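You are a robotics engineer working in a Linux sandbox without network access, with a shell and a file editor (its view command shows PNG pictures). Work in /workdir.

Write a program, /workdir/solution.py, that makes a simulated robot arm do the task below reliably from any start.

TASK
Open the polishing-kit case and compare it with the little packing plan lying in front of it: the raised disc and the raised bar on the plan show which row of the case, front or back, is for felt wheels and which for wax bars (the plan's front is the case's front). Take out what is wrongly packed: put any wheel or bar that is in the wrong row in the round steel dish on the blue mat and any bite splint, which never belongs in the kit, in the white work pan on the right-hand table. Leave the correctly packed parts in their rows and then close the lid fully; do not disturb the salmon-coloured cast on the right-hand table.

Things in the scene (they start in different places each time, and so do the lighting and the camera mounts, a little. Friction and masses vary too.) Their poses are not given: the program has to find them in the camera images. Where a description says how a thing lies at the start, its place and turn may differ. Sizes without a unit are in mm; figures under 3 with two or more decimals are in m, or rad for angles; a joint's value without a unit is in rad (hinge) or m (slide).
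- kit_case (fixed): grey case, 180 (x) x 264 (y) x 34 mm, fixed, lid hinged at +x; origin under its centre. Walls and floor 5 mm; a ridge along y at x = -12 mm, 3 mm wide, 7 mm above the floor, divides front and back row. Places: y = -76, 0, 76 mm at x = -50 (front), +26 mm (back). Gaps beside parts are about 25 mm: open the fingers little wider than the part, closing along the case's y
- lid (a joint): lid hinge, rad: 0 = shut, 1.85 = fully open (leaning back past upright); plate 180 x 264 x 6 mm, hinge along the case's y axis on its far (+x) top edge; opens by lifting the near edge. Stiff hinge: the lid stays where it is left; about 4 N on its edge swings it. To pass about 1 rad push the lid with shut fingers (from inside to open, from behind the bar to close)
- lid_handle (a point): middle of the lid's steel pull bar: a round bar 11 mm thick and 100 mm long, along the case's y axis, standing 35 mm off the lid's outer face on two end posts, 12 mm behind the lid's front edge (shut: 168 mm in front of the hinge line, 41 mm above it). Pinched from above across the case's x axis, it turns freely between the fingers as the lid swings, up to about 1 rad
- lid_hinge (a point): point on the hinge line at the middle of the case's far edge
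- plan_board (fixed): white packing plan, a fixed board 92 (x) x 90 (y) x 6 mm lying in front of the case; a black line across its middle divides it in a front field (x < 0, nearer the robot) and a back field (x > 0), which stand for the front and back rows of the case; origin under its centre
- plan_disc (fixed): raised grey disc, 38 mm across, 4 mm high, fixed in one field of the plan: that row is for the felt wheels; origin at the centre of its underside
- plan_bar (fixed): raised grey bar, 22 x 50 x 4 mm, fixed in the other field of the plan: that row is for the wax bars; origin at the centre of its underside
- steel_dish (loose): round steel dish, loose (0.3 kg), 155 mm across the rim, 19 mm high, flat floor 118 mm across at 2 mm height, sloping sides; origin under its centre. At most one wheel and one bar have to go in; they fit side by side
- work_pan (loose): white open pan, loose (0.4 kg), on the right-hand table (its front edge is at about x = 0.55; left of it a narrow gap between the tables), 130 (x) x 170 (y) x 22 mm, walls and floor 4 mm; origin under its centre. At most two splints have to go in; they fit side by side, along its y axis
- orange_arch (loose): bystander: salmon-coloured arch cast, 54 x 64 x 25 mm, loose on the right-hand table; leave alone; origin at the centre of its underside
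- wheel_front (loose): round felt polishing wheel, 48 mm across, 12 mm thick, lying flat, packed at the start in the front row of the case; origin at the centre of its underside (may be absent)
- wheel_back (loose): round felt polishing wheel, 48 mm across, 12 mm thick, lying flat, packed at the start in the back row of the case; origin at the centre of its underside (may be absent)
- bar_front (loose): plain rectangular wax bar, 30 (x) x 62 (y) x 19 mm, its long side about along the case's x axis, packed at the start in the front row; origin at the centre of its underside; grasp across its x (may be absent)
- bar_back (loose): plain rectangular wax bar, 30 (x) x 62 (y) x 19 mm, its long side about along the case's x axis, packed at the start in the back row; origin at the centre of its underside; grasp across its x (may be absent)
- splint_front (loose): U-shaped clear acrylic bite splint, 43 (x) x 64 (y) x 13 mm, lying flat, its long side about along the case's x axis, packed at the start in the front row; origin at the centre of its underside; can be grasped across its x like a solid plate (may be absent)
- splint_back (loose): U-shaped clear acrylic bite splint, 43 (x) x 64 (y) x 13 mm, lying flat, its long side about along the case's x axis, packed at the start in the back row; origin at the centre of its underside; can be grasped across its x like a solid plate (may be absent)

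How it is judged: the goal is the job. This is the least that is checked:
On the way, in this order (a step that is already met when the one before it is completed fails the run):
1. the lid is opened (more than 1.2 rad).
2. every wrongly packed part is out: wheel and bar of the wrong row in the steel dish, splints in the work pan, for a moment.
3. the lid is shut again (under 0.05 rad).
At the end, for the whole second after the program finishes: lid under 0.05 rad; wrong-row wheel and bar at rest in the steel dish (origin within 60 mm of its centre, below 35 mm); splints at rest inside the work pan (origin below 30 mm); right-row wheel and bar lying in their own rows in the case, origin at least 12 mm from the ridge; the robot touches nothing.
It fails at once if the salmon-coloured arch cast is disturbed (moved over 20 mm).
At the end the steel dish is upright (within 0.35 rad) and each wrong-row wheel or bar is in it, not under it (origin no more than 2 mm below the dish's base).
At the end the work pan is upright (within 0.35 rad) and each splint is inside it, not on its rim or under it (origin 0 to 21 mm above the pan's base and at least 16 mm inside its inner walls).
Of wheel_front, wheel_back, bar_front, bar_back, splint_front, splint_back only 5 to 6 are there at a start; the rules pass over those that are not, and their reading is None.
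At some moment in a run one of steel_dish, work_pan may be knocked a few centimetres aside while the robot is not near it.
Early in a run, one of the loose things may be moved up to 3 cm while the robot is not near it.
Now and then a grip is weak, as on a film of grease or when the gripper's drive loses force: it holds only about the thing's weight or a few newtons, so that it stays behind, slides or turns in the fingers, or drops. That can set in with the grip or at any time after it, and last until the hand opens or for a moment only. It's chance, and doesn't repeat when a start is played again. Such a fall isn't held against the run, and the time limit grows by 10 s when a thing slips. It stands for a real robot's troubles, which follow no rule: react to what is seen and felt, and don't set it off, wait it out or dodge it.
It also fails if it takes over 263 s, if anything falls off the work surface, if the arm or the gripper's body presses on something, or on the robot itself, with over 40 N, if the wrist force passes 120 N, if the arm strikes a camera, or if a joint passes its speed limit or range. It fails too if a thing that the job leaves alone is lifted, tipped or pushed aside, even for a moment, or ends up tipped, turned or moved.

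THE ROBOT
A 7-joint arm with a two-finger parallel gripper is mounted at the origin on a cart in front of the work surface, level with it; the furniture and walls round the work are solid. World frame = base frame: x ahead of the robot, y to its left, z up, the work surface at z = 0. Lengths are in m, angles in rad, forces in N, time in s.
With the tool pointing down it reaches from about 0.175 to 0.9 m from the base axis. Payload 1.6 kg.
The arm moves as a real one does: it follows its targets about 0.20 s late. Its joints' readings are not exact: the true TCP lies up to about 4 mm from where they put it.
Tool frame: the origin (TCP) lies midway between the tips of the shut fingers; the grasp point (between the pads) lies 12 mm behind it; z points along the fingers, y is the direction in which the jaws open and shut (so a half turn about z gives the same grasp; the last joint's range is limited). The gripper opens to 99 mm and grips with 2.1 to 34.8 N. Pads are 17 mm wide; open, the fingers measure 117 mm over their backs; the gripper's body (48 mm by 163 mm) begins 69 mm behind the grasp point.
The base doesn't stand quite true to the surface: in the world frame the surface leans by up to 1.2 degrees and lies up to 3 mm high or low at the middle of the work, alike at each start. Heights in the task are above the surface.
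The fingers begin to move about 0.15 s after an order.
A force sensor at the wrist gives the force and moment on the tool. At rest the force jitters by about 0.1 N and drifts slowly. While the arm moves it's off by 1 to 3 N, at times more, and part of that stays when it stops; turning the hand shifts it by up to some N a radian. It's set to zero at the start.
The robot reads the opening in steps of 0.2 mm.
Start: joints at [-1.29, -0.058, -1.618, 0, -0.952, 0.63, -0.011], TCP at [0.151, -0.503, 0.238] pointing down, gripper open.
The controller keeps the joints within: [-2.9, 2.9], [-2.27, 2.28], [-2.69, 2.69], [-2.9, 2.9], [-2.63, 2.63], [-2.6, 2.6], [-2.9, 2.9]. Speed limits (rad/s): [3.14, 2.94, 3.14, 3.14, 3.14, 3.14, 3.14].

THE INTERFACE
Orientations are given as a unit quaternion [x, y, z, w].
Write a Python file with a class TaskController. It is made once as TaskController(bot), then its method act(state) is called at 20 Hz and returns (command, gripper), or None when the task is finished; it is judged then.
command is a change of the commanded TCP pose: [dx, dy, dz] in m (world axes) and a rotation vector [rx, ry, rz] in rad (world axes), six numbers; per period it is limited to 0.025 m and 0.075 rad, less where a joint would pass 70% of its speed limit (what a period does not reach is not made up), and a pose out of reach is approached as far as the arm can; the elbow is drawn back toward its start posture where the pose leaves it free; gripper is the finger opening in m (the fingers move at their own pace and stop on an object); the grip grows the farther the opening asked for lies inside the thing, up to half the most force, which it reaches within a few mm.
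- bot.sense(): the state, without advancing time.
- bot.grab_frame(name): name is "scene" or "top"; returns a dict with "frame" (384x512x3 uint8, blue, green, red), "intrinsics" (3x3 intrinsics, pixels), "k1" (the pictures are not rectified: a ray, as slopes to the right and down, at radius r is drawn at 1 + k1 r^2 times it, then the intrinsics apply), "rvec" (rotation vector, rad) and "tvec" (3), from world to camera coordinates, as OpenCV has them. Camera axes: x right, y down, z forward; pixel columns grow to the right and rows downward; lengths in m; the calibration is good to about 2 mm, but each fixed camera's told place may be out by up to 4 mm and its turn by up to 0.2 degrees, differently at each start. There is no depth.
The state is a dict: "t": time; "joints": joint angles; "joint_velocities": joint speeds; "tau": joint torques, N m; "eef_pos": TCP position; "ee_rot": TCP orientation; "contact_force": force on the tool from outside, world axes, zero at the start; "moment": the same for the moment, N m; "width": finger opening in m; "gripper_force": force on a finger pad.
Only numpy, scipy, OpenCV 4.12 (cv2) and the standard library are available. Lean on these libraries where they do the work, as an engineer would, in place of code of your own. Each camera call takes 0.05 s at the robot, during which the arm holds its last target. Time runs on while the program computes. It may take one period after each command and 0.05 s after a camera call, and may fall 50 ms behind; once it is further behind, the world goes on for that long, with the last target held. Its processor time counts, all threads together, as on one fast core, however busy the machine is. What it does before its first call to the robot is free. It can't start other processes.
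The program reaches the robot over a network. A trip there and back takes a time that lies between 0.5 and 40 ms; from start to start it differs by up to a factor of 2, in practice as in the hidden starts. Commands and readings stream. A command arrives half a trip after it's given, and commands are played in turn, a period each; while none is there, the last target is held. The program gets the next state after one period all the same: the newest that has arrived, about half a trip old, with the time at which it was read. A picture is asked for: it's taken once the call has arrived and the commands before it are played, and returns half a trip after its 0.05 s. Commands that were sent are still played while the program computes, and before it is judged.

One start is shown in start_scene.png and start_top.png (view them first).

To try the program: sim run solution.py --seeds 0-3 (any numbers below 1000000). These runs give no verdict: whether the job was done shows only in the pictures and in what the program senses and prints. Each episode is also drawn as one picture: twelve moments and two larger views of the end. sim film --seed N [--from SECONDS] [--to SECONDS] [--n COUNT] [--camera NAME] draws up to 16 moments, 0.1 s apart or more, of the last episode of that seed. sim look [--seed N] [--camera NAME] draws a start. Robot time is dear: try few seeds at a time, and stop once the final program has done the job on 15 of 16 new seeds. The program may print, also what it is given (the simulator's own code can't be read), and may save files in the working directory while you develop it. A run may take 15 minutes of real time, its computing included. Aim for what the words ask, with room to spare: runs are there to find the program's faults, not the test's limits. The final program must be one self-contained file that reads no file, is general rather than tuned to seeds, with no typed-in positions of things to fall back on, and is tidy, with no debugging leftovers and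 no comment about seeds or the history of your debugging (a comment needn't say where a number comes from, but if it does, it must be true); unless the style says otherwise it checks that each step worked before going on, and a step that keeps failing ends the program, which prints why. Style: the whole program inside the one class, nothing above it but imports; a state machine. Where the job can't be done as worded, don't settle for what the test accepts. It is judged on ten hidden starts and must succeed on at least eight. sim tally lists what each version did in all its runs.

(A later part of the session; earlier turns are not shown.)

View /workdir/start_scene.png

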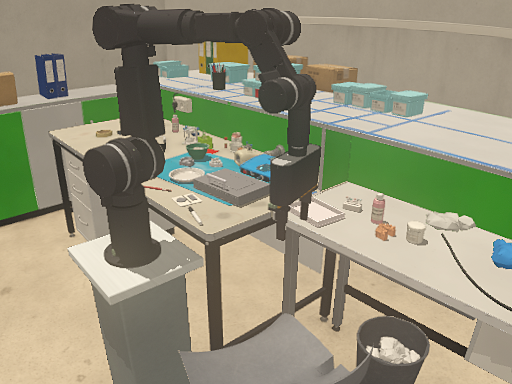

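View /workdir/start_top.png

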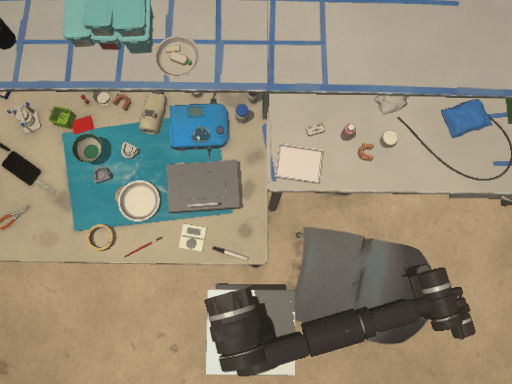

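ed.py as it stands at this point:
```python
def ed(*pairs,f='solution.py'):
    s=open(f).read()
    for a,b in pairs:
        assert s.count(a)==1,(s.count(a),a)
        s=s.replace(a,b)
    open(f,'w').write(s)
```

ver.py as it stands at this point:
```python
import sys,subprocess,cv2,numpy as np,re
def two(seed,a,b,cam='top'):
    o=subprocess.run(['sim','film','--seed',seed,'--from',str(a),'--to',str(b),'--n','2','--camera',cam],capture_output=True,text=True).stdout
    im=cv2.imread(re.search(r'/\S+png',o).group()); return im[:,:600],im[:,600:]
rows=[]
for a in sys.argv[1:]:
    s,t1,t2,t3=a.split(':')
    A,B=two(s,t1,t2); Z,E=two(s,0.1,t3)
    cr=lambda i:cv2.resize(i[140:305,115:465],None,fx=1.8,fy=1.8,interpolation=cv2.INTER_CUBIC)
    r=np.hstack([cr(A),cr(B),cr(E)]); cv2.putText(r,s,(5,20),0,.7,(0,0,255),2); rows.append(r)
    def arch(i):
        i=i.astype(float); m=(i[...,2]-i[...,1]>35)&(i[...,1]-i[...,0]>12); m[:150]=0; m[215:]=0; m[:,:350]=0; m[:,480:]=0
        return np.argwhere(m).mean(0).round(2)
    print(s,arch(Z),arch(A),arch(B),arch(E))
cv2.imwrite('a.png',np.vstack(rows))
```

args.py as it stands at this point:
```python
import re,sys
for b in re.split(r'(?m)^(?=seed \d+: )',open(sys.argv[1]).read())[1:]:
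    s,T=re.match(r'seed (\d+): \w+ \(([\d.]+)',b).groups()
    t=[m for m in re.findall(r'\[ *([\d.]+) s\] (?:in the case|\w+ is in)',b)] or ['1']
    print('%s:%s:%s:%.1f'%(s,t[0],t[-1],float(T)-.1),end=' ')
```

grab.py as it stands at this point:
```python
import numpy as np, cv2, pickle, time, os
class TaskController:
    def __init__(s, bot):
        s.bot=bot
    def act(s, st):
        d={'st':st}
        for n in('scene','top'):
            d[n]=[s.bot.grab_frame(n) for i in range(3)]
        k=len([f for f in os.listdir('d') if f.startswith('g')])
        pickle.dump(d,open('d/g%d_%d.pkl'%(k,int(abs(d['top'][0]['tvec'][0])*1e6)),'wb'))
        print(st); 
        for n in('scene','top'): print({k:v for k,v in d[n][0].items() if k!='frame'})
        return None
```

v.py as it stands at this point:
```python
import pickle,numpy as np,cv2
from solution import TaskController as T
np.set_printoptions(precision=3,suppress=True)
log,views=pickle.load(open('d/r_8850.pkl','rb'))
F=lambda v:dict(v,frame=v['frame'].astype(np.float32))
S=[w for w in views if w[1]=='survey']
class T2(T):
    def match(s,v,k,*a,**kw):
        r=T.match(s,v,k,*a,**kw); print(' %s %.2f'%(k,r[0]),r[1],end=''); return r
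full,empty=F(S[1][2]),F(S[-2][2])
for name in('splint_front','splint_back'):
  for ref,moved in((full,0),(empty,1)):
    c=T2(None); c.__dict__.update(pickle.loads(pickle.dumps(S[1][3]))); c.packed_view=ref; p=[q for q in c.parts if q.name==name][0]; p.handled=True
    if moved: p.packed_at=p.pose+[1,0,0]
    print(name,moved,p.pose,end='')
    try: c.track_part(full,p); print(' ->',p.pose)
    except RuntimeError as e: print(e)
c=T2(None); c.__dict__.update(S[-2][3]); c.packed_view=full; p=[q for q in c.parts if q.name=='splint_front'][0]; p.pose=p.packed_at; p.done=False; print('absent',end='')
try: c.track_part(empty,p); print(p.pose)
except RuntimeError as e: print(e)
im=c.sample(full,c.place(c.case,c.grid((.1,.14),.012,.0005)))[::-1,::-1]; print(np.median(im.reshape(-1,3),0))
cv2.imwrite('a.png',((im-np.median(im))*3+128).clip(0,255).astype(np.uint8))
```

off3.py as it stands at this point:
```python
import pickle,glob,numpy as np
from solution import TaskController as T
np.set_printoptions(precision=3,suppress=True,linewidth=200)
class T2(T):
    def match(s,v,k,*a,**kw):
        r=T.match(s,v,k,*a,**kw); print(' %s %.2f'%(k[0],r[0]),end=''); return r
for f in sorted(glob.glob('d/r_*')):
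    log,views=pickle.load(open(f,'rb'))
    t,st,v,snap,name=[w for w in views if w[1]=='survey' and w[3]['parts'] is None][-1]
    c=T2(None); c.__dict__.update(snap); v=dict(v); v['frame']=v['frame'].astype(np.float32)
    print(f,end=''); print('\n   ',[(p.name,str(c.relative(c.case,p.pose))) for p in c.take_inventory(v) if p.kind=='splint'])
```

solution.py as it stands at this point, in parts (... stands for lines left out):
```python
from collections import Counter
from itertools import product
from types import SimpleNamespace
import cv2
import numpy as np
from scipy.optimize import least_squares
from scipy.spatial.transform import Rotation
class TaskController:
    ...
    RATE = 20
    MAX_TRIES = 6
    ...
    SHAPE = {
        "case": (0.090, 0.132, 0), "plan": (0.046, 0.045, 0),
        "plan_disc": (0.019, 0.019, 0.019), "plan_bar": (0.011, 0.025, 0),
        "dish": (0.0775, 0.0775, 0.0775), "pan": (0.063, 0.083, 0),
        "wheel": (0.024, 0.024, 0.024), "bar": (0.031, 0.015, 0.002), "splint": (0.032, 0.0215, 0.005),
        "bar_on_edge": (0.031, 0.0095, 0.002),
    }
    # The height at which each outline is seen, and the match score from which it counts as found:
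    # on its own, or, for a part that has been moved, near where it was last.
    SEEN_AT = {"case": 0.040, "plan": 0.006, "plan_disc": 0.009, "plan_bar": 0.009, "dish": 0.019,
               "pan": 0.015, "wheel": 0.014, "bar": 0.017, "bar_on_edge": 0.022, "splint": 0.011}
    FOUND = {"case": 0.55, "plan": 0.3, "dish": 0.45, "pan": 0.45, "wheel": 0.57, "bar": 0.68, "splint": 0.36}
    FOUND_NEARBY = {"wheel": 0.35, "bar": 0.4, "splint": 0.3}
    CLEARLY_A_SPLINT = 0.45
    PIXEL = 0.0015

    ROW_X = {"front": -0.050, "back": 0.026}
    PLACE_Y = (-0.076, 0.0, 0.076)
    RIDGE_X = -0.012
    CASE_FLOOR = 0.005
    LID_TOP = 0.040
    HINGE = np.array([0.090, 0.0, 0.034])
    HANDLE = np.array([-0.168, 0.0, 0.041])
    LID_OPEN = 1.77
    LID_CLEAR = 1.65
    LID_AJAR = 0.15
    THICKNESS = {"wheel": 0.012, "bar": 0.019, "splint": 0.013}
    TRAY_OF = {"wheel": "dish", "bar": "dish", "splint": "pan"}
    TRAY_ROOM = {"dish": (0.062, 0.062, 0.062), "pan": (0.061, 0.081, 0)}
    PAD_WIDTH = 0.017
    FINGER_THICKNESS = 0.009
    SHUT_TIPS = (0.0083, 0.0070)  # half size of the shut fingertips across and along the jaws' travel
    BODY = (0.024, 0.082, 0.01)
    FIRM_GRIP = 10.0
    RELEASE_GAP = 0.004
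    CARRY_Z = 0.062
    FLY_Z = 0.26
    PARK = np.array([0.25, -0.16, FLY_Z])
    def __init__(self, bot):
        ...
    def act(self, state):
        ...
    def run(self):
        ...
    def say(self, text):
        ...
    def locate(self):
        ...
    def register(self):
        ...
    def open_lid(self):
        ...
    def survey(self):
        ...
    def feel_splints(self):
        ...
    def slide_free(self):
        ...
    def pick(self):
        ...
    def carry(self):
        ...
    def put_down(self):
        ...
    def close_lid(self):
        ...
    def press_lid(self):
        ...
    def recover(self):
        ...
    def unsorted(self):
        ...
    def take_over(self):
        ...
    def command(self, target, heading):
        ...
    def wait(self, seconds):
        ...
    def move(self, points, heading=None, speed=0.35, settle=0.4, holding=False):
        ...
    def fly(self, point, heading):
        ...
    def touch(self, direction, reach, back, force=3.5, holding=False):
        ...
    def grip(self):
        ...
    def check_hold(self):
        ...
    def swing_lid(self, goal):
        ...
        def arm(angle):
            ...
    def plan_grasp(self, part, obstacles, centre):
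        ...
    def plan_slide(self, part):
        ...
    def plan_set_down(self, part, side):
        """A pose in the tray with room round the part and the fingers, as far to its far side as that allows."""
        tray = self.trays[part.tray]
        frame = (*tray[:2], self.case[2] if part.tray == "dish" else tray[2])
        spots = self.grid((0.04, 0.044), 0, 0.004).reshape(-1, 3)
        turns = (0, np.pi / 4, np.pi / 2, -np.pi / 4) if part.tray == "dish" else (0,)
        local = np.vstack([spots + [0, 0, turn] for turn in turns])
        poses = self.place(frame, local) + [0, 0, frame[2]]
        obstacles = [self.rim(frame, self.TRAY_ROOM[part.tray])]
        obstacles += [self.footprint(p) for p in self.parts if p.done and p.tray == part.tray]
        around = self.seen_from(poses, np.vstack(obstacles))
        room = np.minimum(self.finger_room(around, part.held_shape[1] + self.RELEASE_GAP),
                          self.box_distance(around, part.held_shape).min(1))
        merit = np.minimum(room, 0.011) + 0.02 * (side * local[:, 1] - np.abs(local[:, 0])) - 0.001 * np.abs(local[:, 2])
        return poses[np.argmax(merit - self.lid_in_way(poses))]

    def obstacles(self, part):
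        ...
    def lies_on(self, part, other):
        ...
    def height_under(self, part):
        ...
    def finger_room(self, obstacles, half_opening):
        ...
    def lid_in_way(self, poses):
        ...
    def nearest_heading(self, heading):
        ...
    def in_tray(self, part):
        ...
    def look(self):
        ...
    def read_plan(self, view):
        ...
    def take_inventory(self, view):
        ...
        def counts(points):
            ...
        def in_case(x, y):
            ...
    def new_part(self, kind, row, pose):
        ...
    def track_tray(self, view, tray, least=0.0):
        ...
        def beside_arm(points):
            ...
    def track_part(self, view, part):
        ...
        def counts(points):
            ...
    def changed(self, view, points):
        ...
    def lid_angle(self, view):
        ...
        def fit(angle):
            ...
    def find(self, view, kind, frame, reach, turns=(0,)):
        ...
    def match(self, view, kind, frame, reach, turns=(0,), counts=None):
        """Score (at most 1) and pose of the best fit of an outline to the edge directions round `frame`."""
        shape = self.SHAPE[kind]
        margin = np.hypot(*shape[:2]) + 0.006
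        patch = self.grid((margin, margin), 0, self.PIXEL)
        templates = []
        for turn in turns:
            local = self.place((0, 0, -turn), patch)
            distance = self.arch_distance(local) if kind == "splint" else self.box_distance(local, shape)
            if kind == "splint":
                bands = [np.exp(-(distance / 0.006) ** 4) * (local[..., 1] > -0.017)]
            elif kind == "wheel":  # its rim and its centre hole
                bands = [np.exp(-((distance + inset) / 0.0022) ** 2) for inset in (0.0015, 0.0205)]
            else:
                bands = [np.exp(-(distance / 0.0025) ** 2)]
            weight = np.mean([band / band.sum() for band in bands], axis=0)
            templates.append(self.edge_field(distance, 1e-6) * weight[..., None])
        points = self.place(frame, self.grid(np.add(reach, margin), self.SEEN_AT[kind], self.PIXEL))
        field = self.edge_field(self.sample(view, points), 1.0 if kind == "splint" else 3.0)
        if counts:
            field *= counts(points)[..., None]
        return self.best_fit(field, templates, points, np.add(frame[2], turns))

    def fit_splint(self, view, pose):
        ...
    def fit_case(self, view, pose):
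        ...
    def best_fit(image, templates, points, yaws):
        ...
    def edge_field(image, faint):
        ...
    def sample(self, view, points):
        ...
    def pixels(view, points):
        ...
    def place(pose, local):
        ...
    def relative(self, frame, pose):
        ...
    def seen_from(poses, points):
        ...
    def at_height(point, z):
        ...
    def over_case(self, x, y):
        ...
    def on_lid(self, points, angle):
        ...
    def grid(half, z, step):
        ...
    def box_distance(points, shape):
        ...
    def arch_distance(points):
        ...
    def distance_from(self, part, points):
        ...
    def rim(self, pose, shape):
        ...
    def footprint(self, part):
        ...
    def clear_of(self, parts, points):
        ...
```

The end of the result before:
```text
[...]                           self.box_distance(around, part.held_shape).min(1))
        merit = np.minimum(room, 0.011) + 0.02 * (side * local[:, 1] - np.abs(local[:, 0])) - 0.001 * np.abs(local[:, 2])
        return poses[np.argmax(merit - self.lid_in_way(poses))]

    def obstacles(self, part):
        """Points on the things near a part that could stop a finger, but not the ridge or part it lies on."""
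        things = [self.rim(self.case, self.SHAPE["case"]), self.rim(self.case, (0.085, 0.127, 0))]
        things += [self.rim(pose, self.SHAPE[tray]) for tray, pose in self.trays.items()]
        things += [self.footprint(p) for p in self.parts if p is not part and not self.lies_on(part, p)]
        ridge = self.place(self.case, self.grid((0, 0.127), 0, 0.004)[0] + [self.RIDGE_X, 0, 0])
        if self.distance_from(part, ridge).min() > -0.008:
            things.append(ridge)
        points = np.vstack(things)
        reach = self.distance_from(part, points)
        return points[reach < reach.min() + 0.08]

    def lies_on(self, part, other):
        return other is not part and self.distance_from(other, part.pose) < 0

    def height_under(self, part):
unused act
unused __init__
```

```bash
cd /workdir; python3 - <<'E'
from ed import ed
ed(('''        merit = np.minimum(room, 0.011) + 0.02 * (side * local[:, 1] - np.abs(local[:, 0])) - 0.001 * np.abs(local[:, 2])
''','''        x, y, turn = local.T
        merit = np.minimum(room, 0.011) + 0.02 * (side * y - np.abs(x)) - 0.001 * np.abs(turn)
'''))
E
sim run solution.py --seeds 200-205 > r3.txt; grep -v 'drawn\|printed' r3.txt; python3 ver.py $(python3 args.py r3.txt)
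```

View /workdir/a.png

```text
seed 200: ran (125.57 s, 2.23 s of it while the program computed)
  peaks (forces smoothed over 0.04 s; joint_speed as a share of its limit): {'wrist_N': 25.74, 'joint_speed': 0.39}
    [  0.1 s] plan: wheels back, bars front
    [ 27.0 s] the dish has moved by 30 mm
    [ 36.5 s] in the case: bar_front, bar_back (wrong), wheel_front (wrong), wheel_back, splint_back (wrong)
    [ 56.4 s] bar_back is in the dish
    [ 63.2 s] pick: wheel_front slipped out of the fingers
    [ 86.8 s] wheel_front is in the dish
    [104.5 s] splint_back is in the pan
    [124.3 s] done: the wrongly packed parts are out and the lid is shut
seed 201: ran (133.8 s, 2.48 s of it while the program computed)
  peaks (forces smoothed over 0.04 s; joint_speed as a share of its limit): {'wrist_N': 24.59, 'joint_speed': 0.39}
    [  0.1 s] plan: wheels back, bars front
    [ 26.9 s] the pan has moved by 41 mm
    [ 36.0 s] in the case: bar_front, bar_back (wrong), wheel_front (wrong), wheel_back, splint_back (wrong), splint_front (wrong)
    [ 56.5 s] bar_back is in the dish
    [ 75.8 s] wheel_front is in the dish
    [ 94.5 s] splint_back is in the pan
    [112.2 s] splint_front is in the pan
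    [132.5 s] done: the wrongly packed parts are out and the lid is shut
seed 202: ran (132.32 s, 2.46 s of it while the program computed)
  peaks (forces smoothed over 0.04 s; joint_speed as a share of its limit): {'wrist_N': 25.57, 'joint_speed': 0.38}
    [  0.1 s] plan: wheels back, bars front
    [ 36.0 s] in the case: bar_front, bar_back (wrong), wheel_front (wrong), wheel_back, splint_back (wrong), splint_front (wrong)
    [ 38.6 s] the dish has moved by 56 mm
    [ 56.8 s] bar_back is in the dish
    [ 76.0 s] wheel_front is in the dish
    [ 94.1 s] splint_back is in the pan
    [110.5 s] splint_front is in the pan
    [131.0 s] done: the wrongly packed parts are out and the lid is shut
seed 203: ran (130.04 s, 2.42 s of it while the program computed)
  peaks (forces smoothed over 0.04 s; joint_speed as a share of its limit): {'wrist_N': 25.81, 'joint_speed': 0.39}
    [  0.1 s] plan: wheels front, bars back
    [ 26.6 s] the pan has moved by 44 mm
    [ 34.9 s] in the case: bar_front (wrong), bar_back, wheel_front, wheel_back (wrong), splint_front (wrong), splint_back (wrong)
    [ 43.6 s] the grip is weak (7.0 N)
    [ 56.1 s] bar_front is in the dish
    [ 75.7 s] wheel_back is in the dish
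    [ 82.4 s] the pan has moved by 17 mm
    [ 92.4 s] the pan has moved by 15 mm
    [ 92.4 s] splint_front is in the pan
    [ 99.3 s] the pan has moved by 15 mm
    [108.8 s] the pan has moved by 17 mm
    [108.8 s] splint_back is in the pan
    [128.7 s] done: the wrongly packed parts are out and the lid is shut
seed 204: ran (132.92 s, 2.34 s of it while the program computed)
  peaks (forces smoothed over 0.04 s; joint_speed as a share of its limit): {'wrist_N': 25.76, 'joint_speed': 0.39}
    [  0.1 s] plan: wheels back, bars front
    [ 26.5 s] the dish has moved by 55 mm
    [ 35.4 s] in the case: bar_front, bar_back (wrong), wheel_front (wrong), wheel_back, splint_front (wrong), splint_back (wrong)
    [ 56.2 s] bar_back is in the dish
    [ 75.2 s] wheel_front is in the dish
    [ 93.2 s] splint_front is in the pan
    [111.7 s] splint_back is in the pan
    [131.6 s] done: the wrongly packed parts are out and the lid is shut
seed 205: ran (128.02 s, 2.35 s of it while the program computed)
  peaks (forces smoothed over 0.04 s; joint_speed as a share of its limit): {'wrist_N': 25.34, 'joint_speed': 0.38}
    [  0.1 s] plan: wheels back, bars front
    [ 26.8 s] the dish has moved by 46 mm
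    [ 35.0 s] in the case: bar_front, bar_back (wrong), wheel_front (wrong), wheel_back, splint_front (wrong), splint_back (wrong)
    [ 55.0 s] bar_back is in the dish
    [ 73.6 s] wheel_front is in the dish
    [ 90.4 s] splint_front is in the pan
    [106.9 s] splint_back is in the pan
    [126.7 s] done: the wrongly packed parts are out and the lid is shut
6 run
200 [201.2 447.2] [201.2 447.2] [201.2 447.2] [201.2 447.2]
201 [185.35 418.09] [185.24 419.34] [185.24 419.34] [185.24 419.34]
202 [183.16 414.28] [183.16 414.28] [183.16 414.28] [183.16 414.28]
203 [190.53 417.9 ] [190.53 417.9 ] [190.53 417.9 ] [190.53 417.9 ]
204 [181.41 435.12] [181.41 435.12] [181.41 435.12] [181.41 435.12]
205 [176.61 420.15] [176.61 420.15] [176.61 420.15] [176.61 420.15]
```

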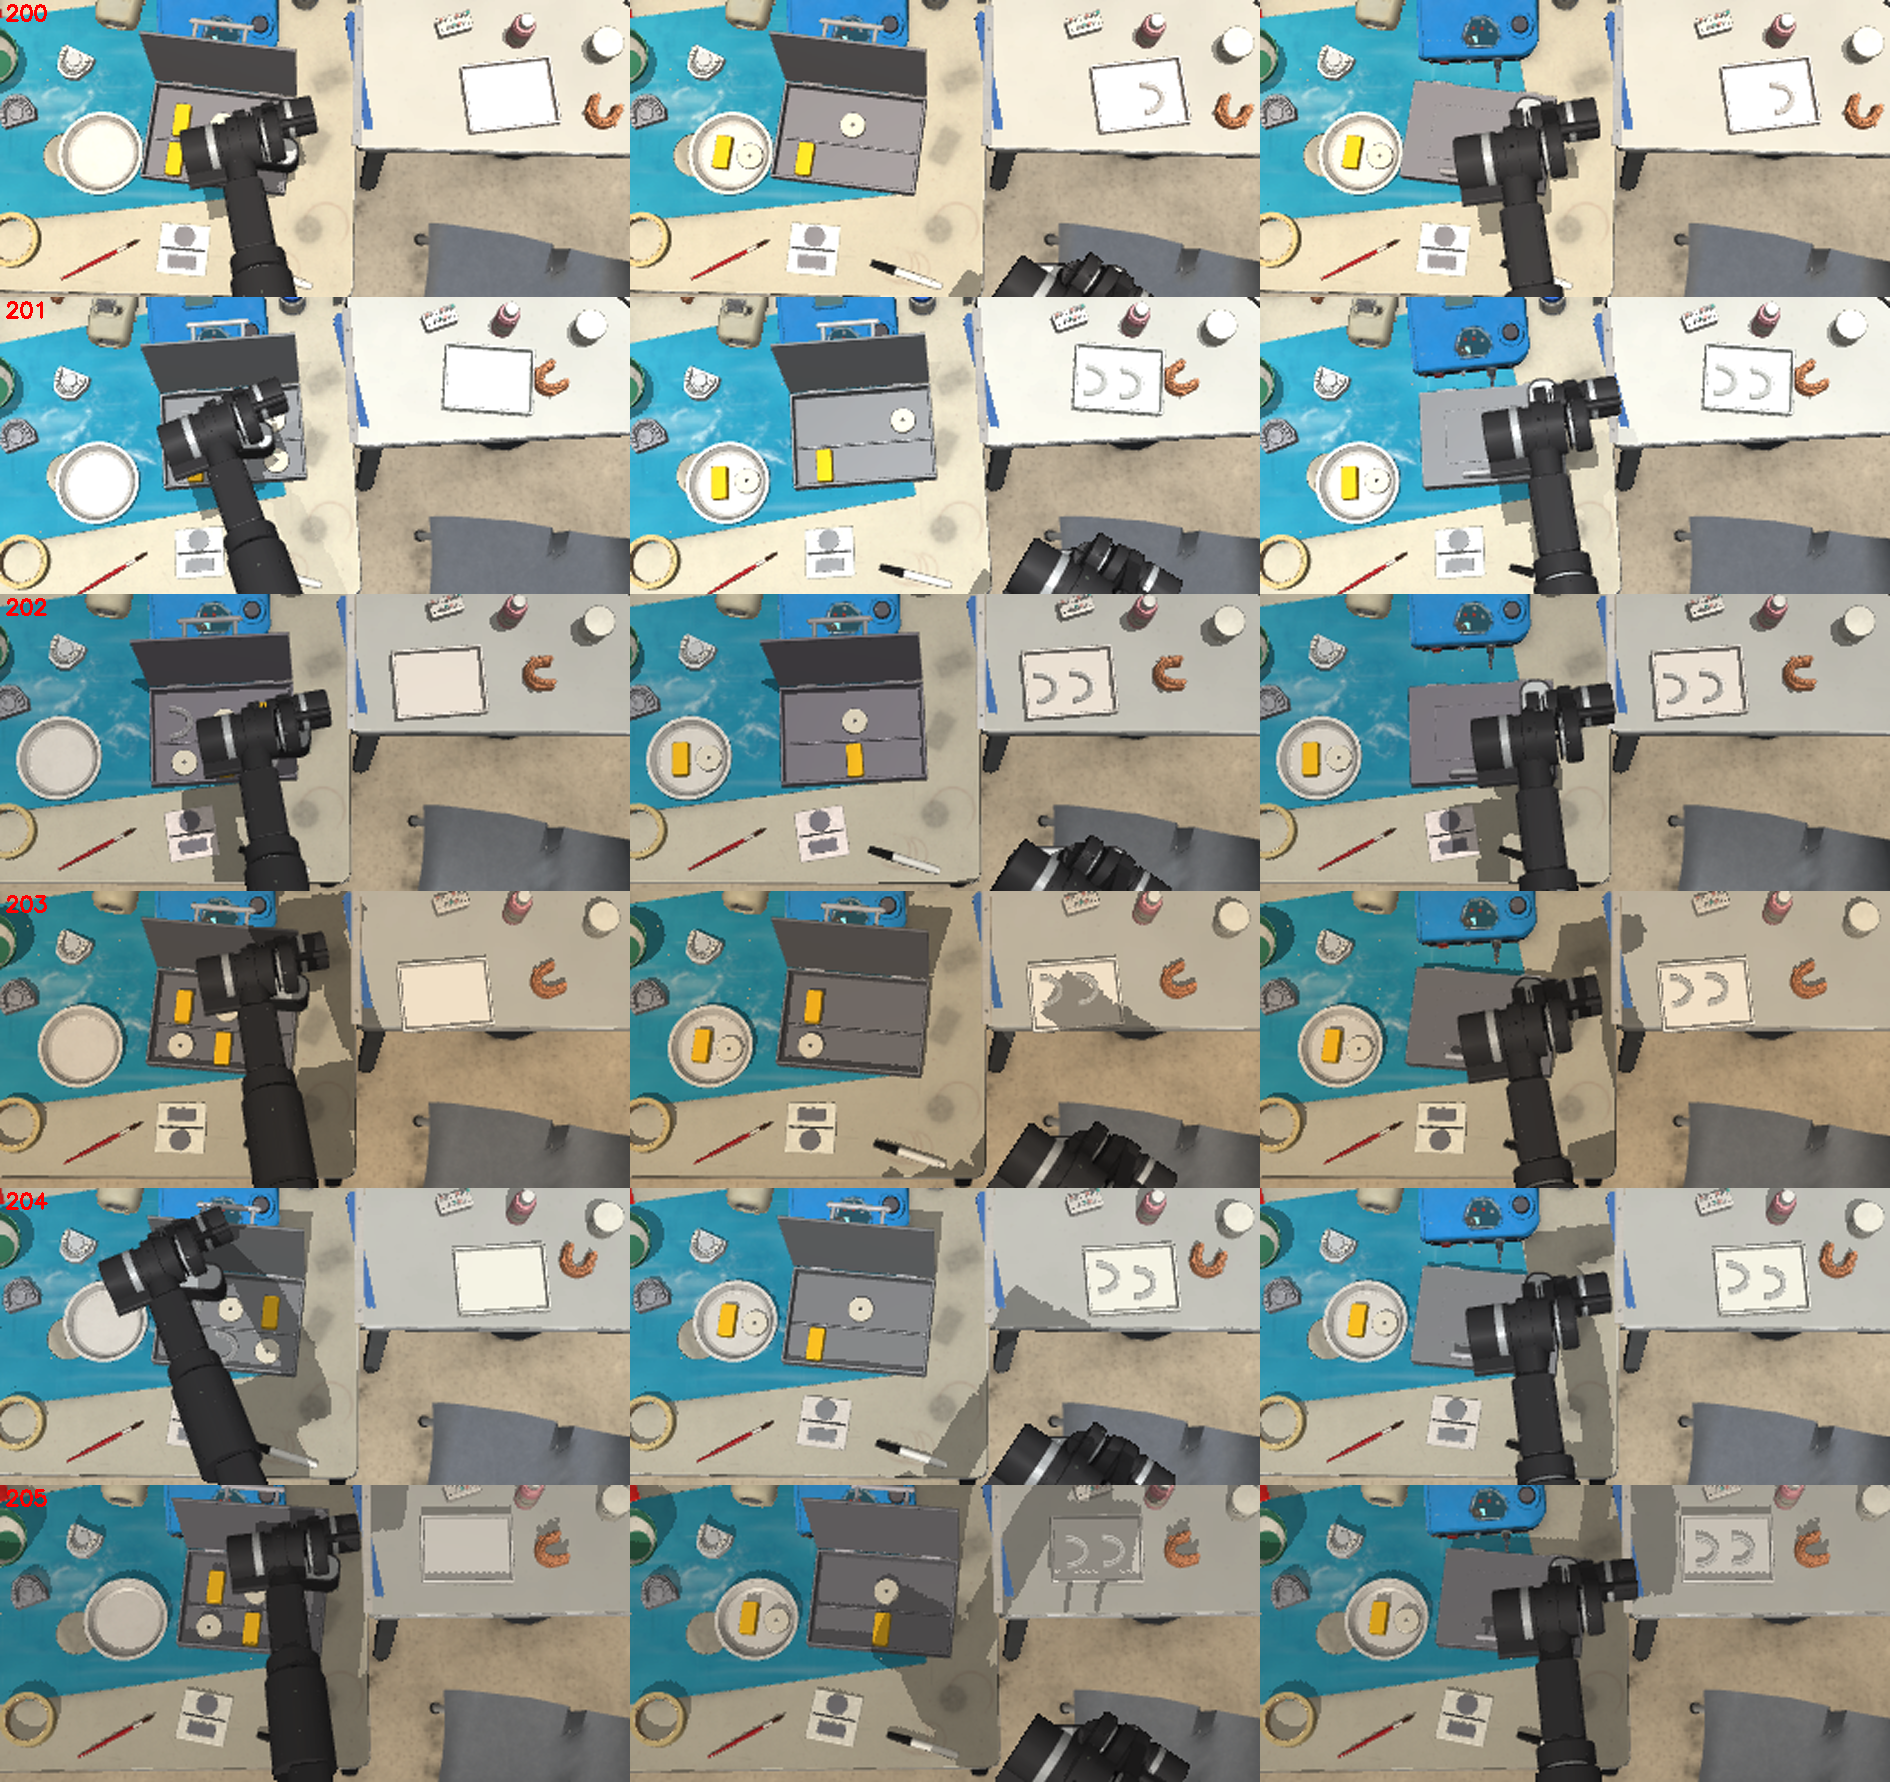

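```bash
cd /workdir; rm d/g*; sim run grab.py --seeds 203,205,106,2,300-311 >/dev/null; cat > pan.py <<'E'
import pickle,glob,numpy as np,cv2
from solution import TaskController as T
c=T(None); ims=[]
def m(v,fr,reach,turns,shape,w,z,faint,tophat=False):
    margin=np.hypot(*shape[:2])+.012; patch=c.grid((margin,margin),0,c.PIXEL); ts=[]
    for t in turns:
        d=c.box_distance(c.place((0,0,-t),patch),shape); b=np.exp(-(d/w)**2); ts.append(c.edge_field(d,1e-6)*(b/b.sum())[...,None])
    pts=c.place(fr,c.grid(np.add(reach,margin),z,c.PIXEL))
    return c.best_fit(c.edge_field(c.sample(v,pts),faint),ts,pts,np.add(fr[2],turns))
for f in sorted(glob.glob('d/g*')):
    v=dict(pickle.load(open(f,'rb'))['top'][0]); v['frame']=v['frame'].astype(np.float32)
    T_=np.arange(-.5,.51,.05)
    s,p=c.match(v,'pan',(.66,-.28,0),(.12,.26),T_); s2,p2=m(v,(.66,-.28,0),(.12,.26),T_,(.062,.082,0),.006,.017,3)
    sd,pd=c.match(v,'dish',(.52,.38,0),(.22,.32))
    print(f,'%.2f %.2f'%(s,s2),(1e3*(p2-p)).round(0),'dish %.2f'%sd)
    im=c.sample(v,c.place(p,c.grid((.095,.115),.022,.0005)))[::-1,::-1].clip(0,255).astype(np.uint8).copy()
    for q,col in((p,(0,0,255)),(p2,(0,160,0))):
        k=c.relative(p,c.place(q,[[a*.063,b*.083,0] for a,b in((1,1),(1,-1),(-1,-1),(-1,1))]))
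        for a in k: cv2.drawMarker(im,(int(230-a[1]/.0005),int(190-a[0]/.0005)),col,0,16)
    ims.append(im)
cv2.imwrite('a.png',np.vstack([np.hstack(ims[i:i+4]) for i in range(0,16,4)]))
E
python3 pan.py
```

View /workdir/a.png

```text
d/g0_12370.pkl 0.69 0.52 [ 2. -2.  0.] dish 0.89
d/g10_14782.pkl 0.72 0.62 [ 1. -3.  0.] dish 0.84
d/g11_15256.pkl 0.67 0.55 [2. 0. 0.] dish 0.91
d/g12_25028.pkl 0.75 0.63 [ 3. -3. 50.] dish 0.92
d/g13_891.pkl 0.78 0.61 [ 2. -2.  0.] dish 0.88
d/g14_33837.pkl 0.80 0.73 [3. 2. 0.] dish 0.89
d/g15_19532.pkl 0.71 0.56 [  5. -18.  50.] dish 0.88
d/g1_9944.pkl 0.70 0.63 [1. 0. 0.] dish 0.88
d/g2_9447.pkl 0.72 0.60 [0. 3. 0.] dish 0.92
d/g3_29536.pkl 0.69 0.63 [ 5. -2.  0.] dish 0.90
d/g4_3639.pkl 0.80 0.70 [3. 0. 0.] dish 0.90
d/g5_21507.pkl 0.82 0.74 [ 3. -3.  0.] dish 0.91
d/g6_14358.pkl 0.78 0.70 [-1. -2.  0.] dish 0.89
d/g7_5322.pkl 0.82 0.76 [ 3. -3.  0.] dish 0.91
d/g8_4919.pkl 0.76 0.63 [1. 0. 0.] dish 0.87
d/g9_34063.pkl 0.79 0.68 [ 3. -2.  0.] dish 0.91
```

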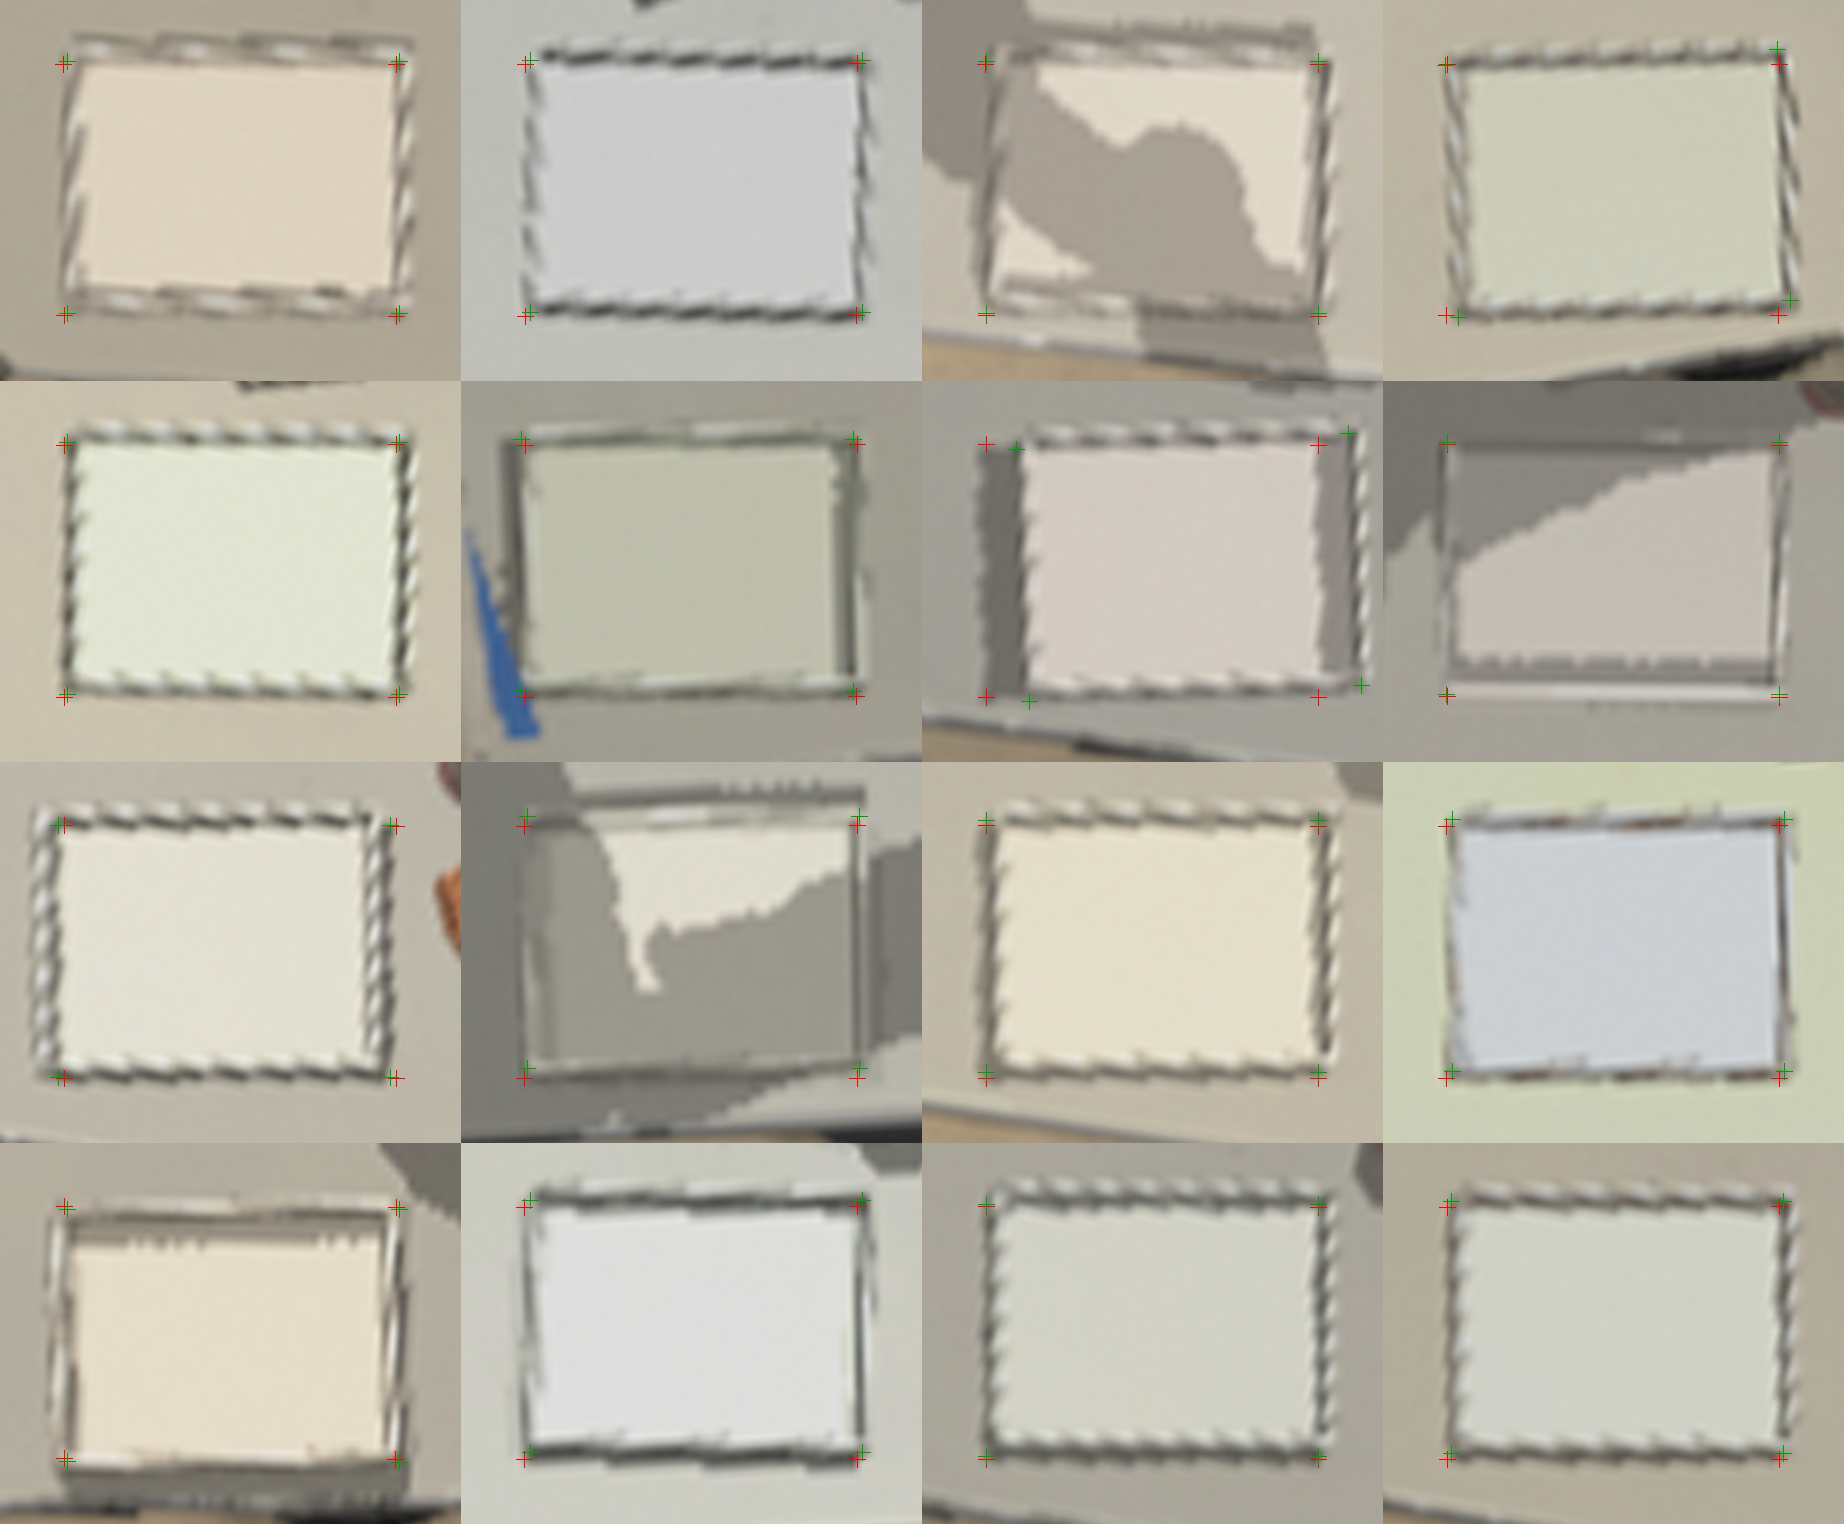

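```bash
cd /workdir; python3 - <<'E'
from ed import ed
ed(('''            else:
                bands = [np.exp(-(distance / 0.0025) ** 2)]
''','''            elif kind == "pan":  # both sides of its wall, which tells the wall from its shadow
                bands = [np.exp(-((distance + 0.001) / 0.006) ** 2)]
            else:
                bands = [np.exp(-(distance / 0.0025) ** 2)]
'''),('"pan": 0.015,','"pan": 0.017,'),('"dish": 0.45, "pan": 0.45,','"dish": 0.45, "pan": 0.4,'),('np.hypot(*shape[:2]) + 0.006','np.hypot(*shape[:2]) + 0.009'))
E
cat > v.py <<'E'
import pickle,glob,numpy as np,cv2
from solution import TaskController as T
np.set_printoptions(precision=3,suppress=True,linewidth=220)
F=lambda v:dict(v,frame=v['frame'].astype(np.float32))
for f in sorted(glob.glob('d/r_*')):
    log,views=pickle.load(open(f,'rb')); o=[]; last=None
    for t,st,v,snap,name in views[1:]:
        c=T(None); c.__dict__.update(snap); c.now={'t':t}; c.parts=None; c.say=lambda x:None
        if st=='carry' and 'splint' not in name: continue
        sc=[]; c.match=lambda *a,**k:(sc.append(T.match(c,*a,**k)),sc[-1])[1]
        c.track_tray(F(v),'pan'); s,p=sc[0]
        o.append('%s%.2f/%d'%(st[0],s,0 if last is None else 1e3*np.linalg.norm(p[:2]-last[:2])))
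        if st=='survey': last=p
    print(f[4:],' '.join(o))
ims=[]
for f in sorted(glob.glob('d/g*')):
    d=pickle.load(open(f,'rb')); v=F(d['top'][0]); c=T(None); c.now=d['st']; c.take_over(); c.opening=0; c.look=lambda:v; c.say=lambda x:None
    sc=[]; c.match=lambda *a,**k:(sc.append(T.match(c,*a,**k)),sc[-1])[1]
    list(c.locate()); print(f,np.array([s for s,_ in sc]))
    g=c.grid((.2,.28),.025,.0012)+[.46,.31,0]; im=c.sample(v,g)[::-1,::-1].clip(0,255).astype(np.uint8).copy()
    cam=-cv2.Rodrigues(v['rvec'])[0].T@v['tvec']
    for pose,k,z in((c.case,'case',.04),(c.trays['dish'],'dish',.019)):
        P=c.rim(pose,c.SHAPE[k])[::2]; P=cam[:2]+(P[:,:2]-cam[:2])*(cam[2]-.025)/(cam[2]-z)
        for p in P: im[int(round((g[-1,-1,0]-p[0])/.0012))%len(im),int(round((g[-1,-1,1]-p[1])/.0012))%im.shape[1]]=(0,0,255)
    cv2.putText(im,'disc '+c.row_of['wheel'],(5,320),0,.6,(0,0,255),2); ims.append(im)
cv2.imwrite('a.png',np.vstack([np.hstack(ims[i:i+4]) for i in range(0,16,4)]))
E
python3 v.py; python3 off3.py | grep -c splint_front
```

View /workdir/a.png

```text
104.pkl s0.70/0 s0.70/0 s0.70/0 s0.70/0 c0.57/2 s0.68/4 c0.57/0 s0.69/2 s0.69/0 s0.69/0
20179.pkl s0.75/0 s0.75/0 s0.75/0 s0.75/0 s0.75/0 c0.75/0 s0.73/0 s0.73/0 s0.73/1 s0.72/0 s0.72/1 c0.24/3 s0.74/0 s0.74/0 s0.75/0 c0.75/0 s0.74/0 s0.74/0 c0.74/0 s0.74/0 s0.74/0
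24735.pkl s0.70/0 s0.70/0 s0.70/0 s0.70/0 c0.70/0 s0.70/0 c0.70/0 s0.70/0 c0.70/0 s0.70/0 s0.70/0 s0.70/0 c0.70/0 s0.70/0 s0.70/0
2677.pkl s0.81/0 s0.76/61 s0.76/0 c0.75/0 s0.76/0 c0.75/0 s0.76/0 s0.76/0
28635.pkl s0.77/0 s0.76/0 s0.76/0 c0.76/0 s0.76/0 c0.76/0 s0.76/0 c0.76/0 s0.76/0 c0.60/0 s0.76/0 s0.76/0
29536.pkl s0.68/0 s0.68/0 s0.68/0 s0.68/0 c0.68/8 s0.68/0 c0.63/7 s0.68/0 s0.67/0
5497.pkl s0.66/0 s0.66/0 c0.53/1 s0.66/0 c0.54/1 s0.66/0 s0.66/0
800.pkl s0.64/0 s0.64/0 s0.64/0 s0.63/43 s0.63/0 s0.63/0 c0.64/0 s0.63/2 c0.63/0 s0.65/2 s0.65/1 s0.65/1
8850.pkl s0.68/0 s0.68/0 s0.68/0 s0.68/0 c0.68/0 s0.68/0 c0.68/0 s0.67/0 s0.67/0
9447.pkl s0.61/0 s0.61/0 s0.61/44 c0.61/0 s0.61/0 s0.61/0 s0.61/0 s0.61/0 s0.61/0 s0.61/0
d/g0_12370.pkl [0.749 0.894 0.523 0.762 0.829 0.416 0.305 0.888]
d/g10_14782.pkl [0.813 0.842 0.62  0.748 0.429 0.655 0.783 0.266]
d/g11_15256.pkl [0.771 0.914 0.549 0.736 0.359 0.788 0.846 0.283]
d/g12_25028.pkl [0.849 0.916 0.627 0.694 0.737 0.366 0.294 0.876]
d/g13_891.pkl [0.824 0.878 0.613 0.728 0.434 0.786 0.856 0.296]
d/g14_33837.pkl [0.773 0.89  0.726 0.696 0.66  0.412 0.254 0.814]
d/g15_19532.pkl [0.828 0.883 0.561 0.608 0.681 0.372 0.222 0.849]
d/g1_9944.pkl [0.709 0.88  0.634 0.71  0.361 0.713 0.907 0.282]
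d/g2_9447.pkl [0.79  0.915 0.596 0.741 0.616 0.365 0.263 0.822]
d/g3_29536.pkl [0.754 0.904 0.63  0.654 0.405 0.67  0.861 0.253]
d/g4_3639.pkl [0.8   0.899 0.694 0.758 0.747 0.413 0.236 0.884]
d/g5_21507.pkl [0.852 0.905 0.737 0.687 0.681 0.506 0.258 0.81 ]
d/g6_14358.pkl [0.793 0.888 0.698 0.774 0.439 0.752 0.858 0.306]
d/g7_5322.pkl [0.778 0.906 0.756 0.529 0.643 0.385 0.233 0.539]
d/g8_4919.pkl [0.752 0.87  0.629 0.598 0.373 0.734 0.811 0.262]
d/g9_34063.pkl [0.749 0.913 0.677 0.644 0.407 0.739 0.818 0.251]
10
```

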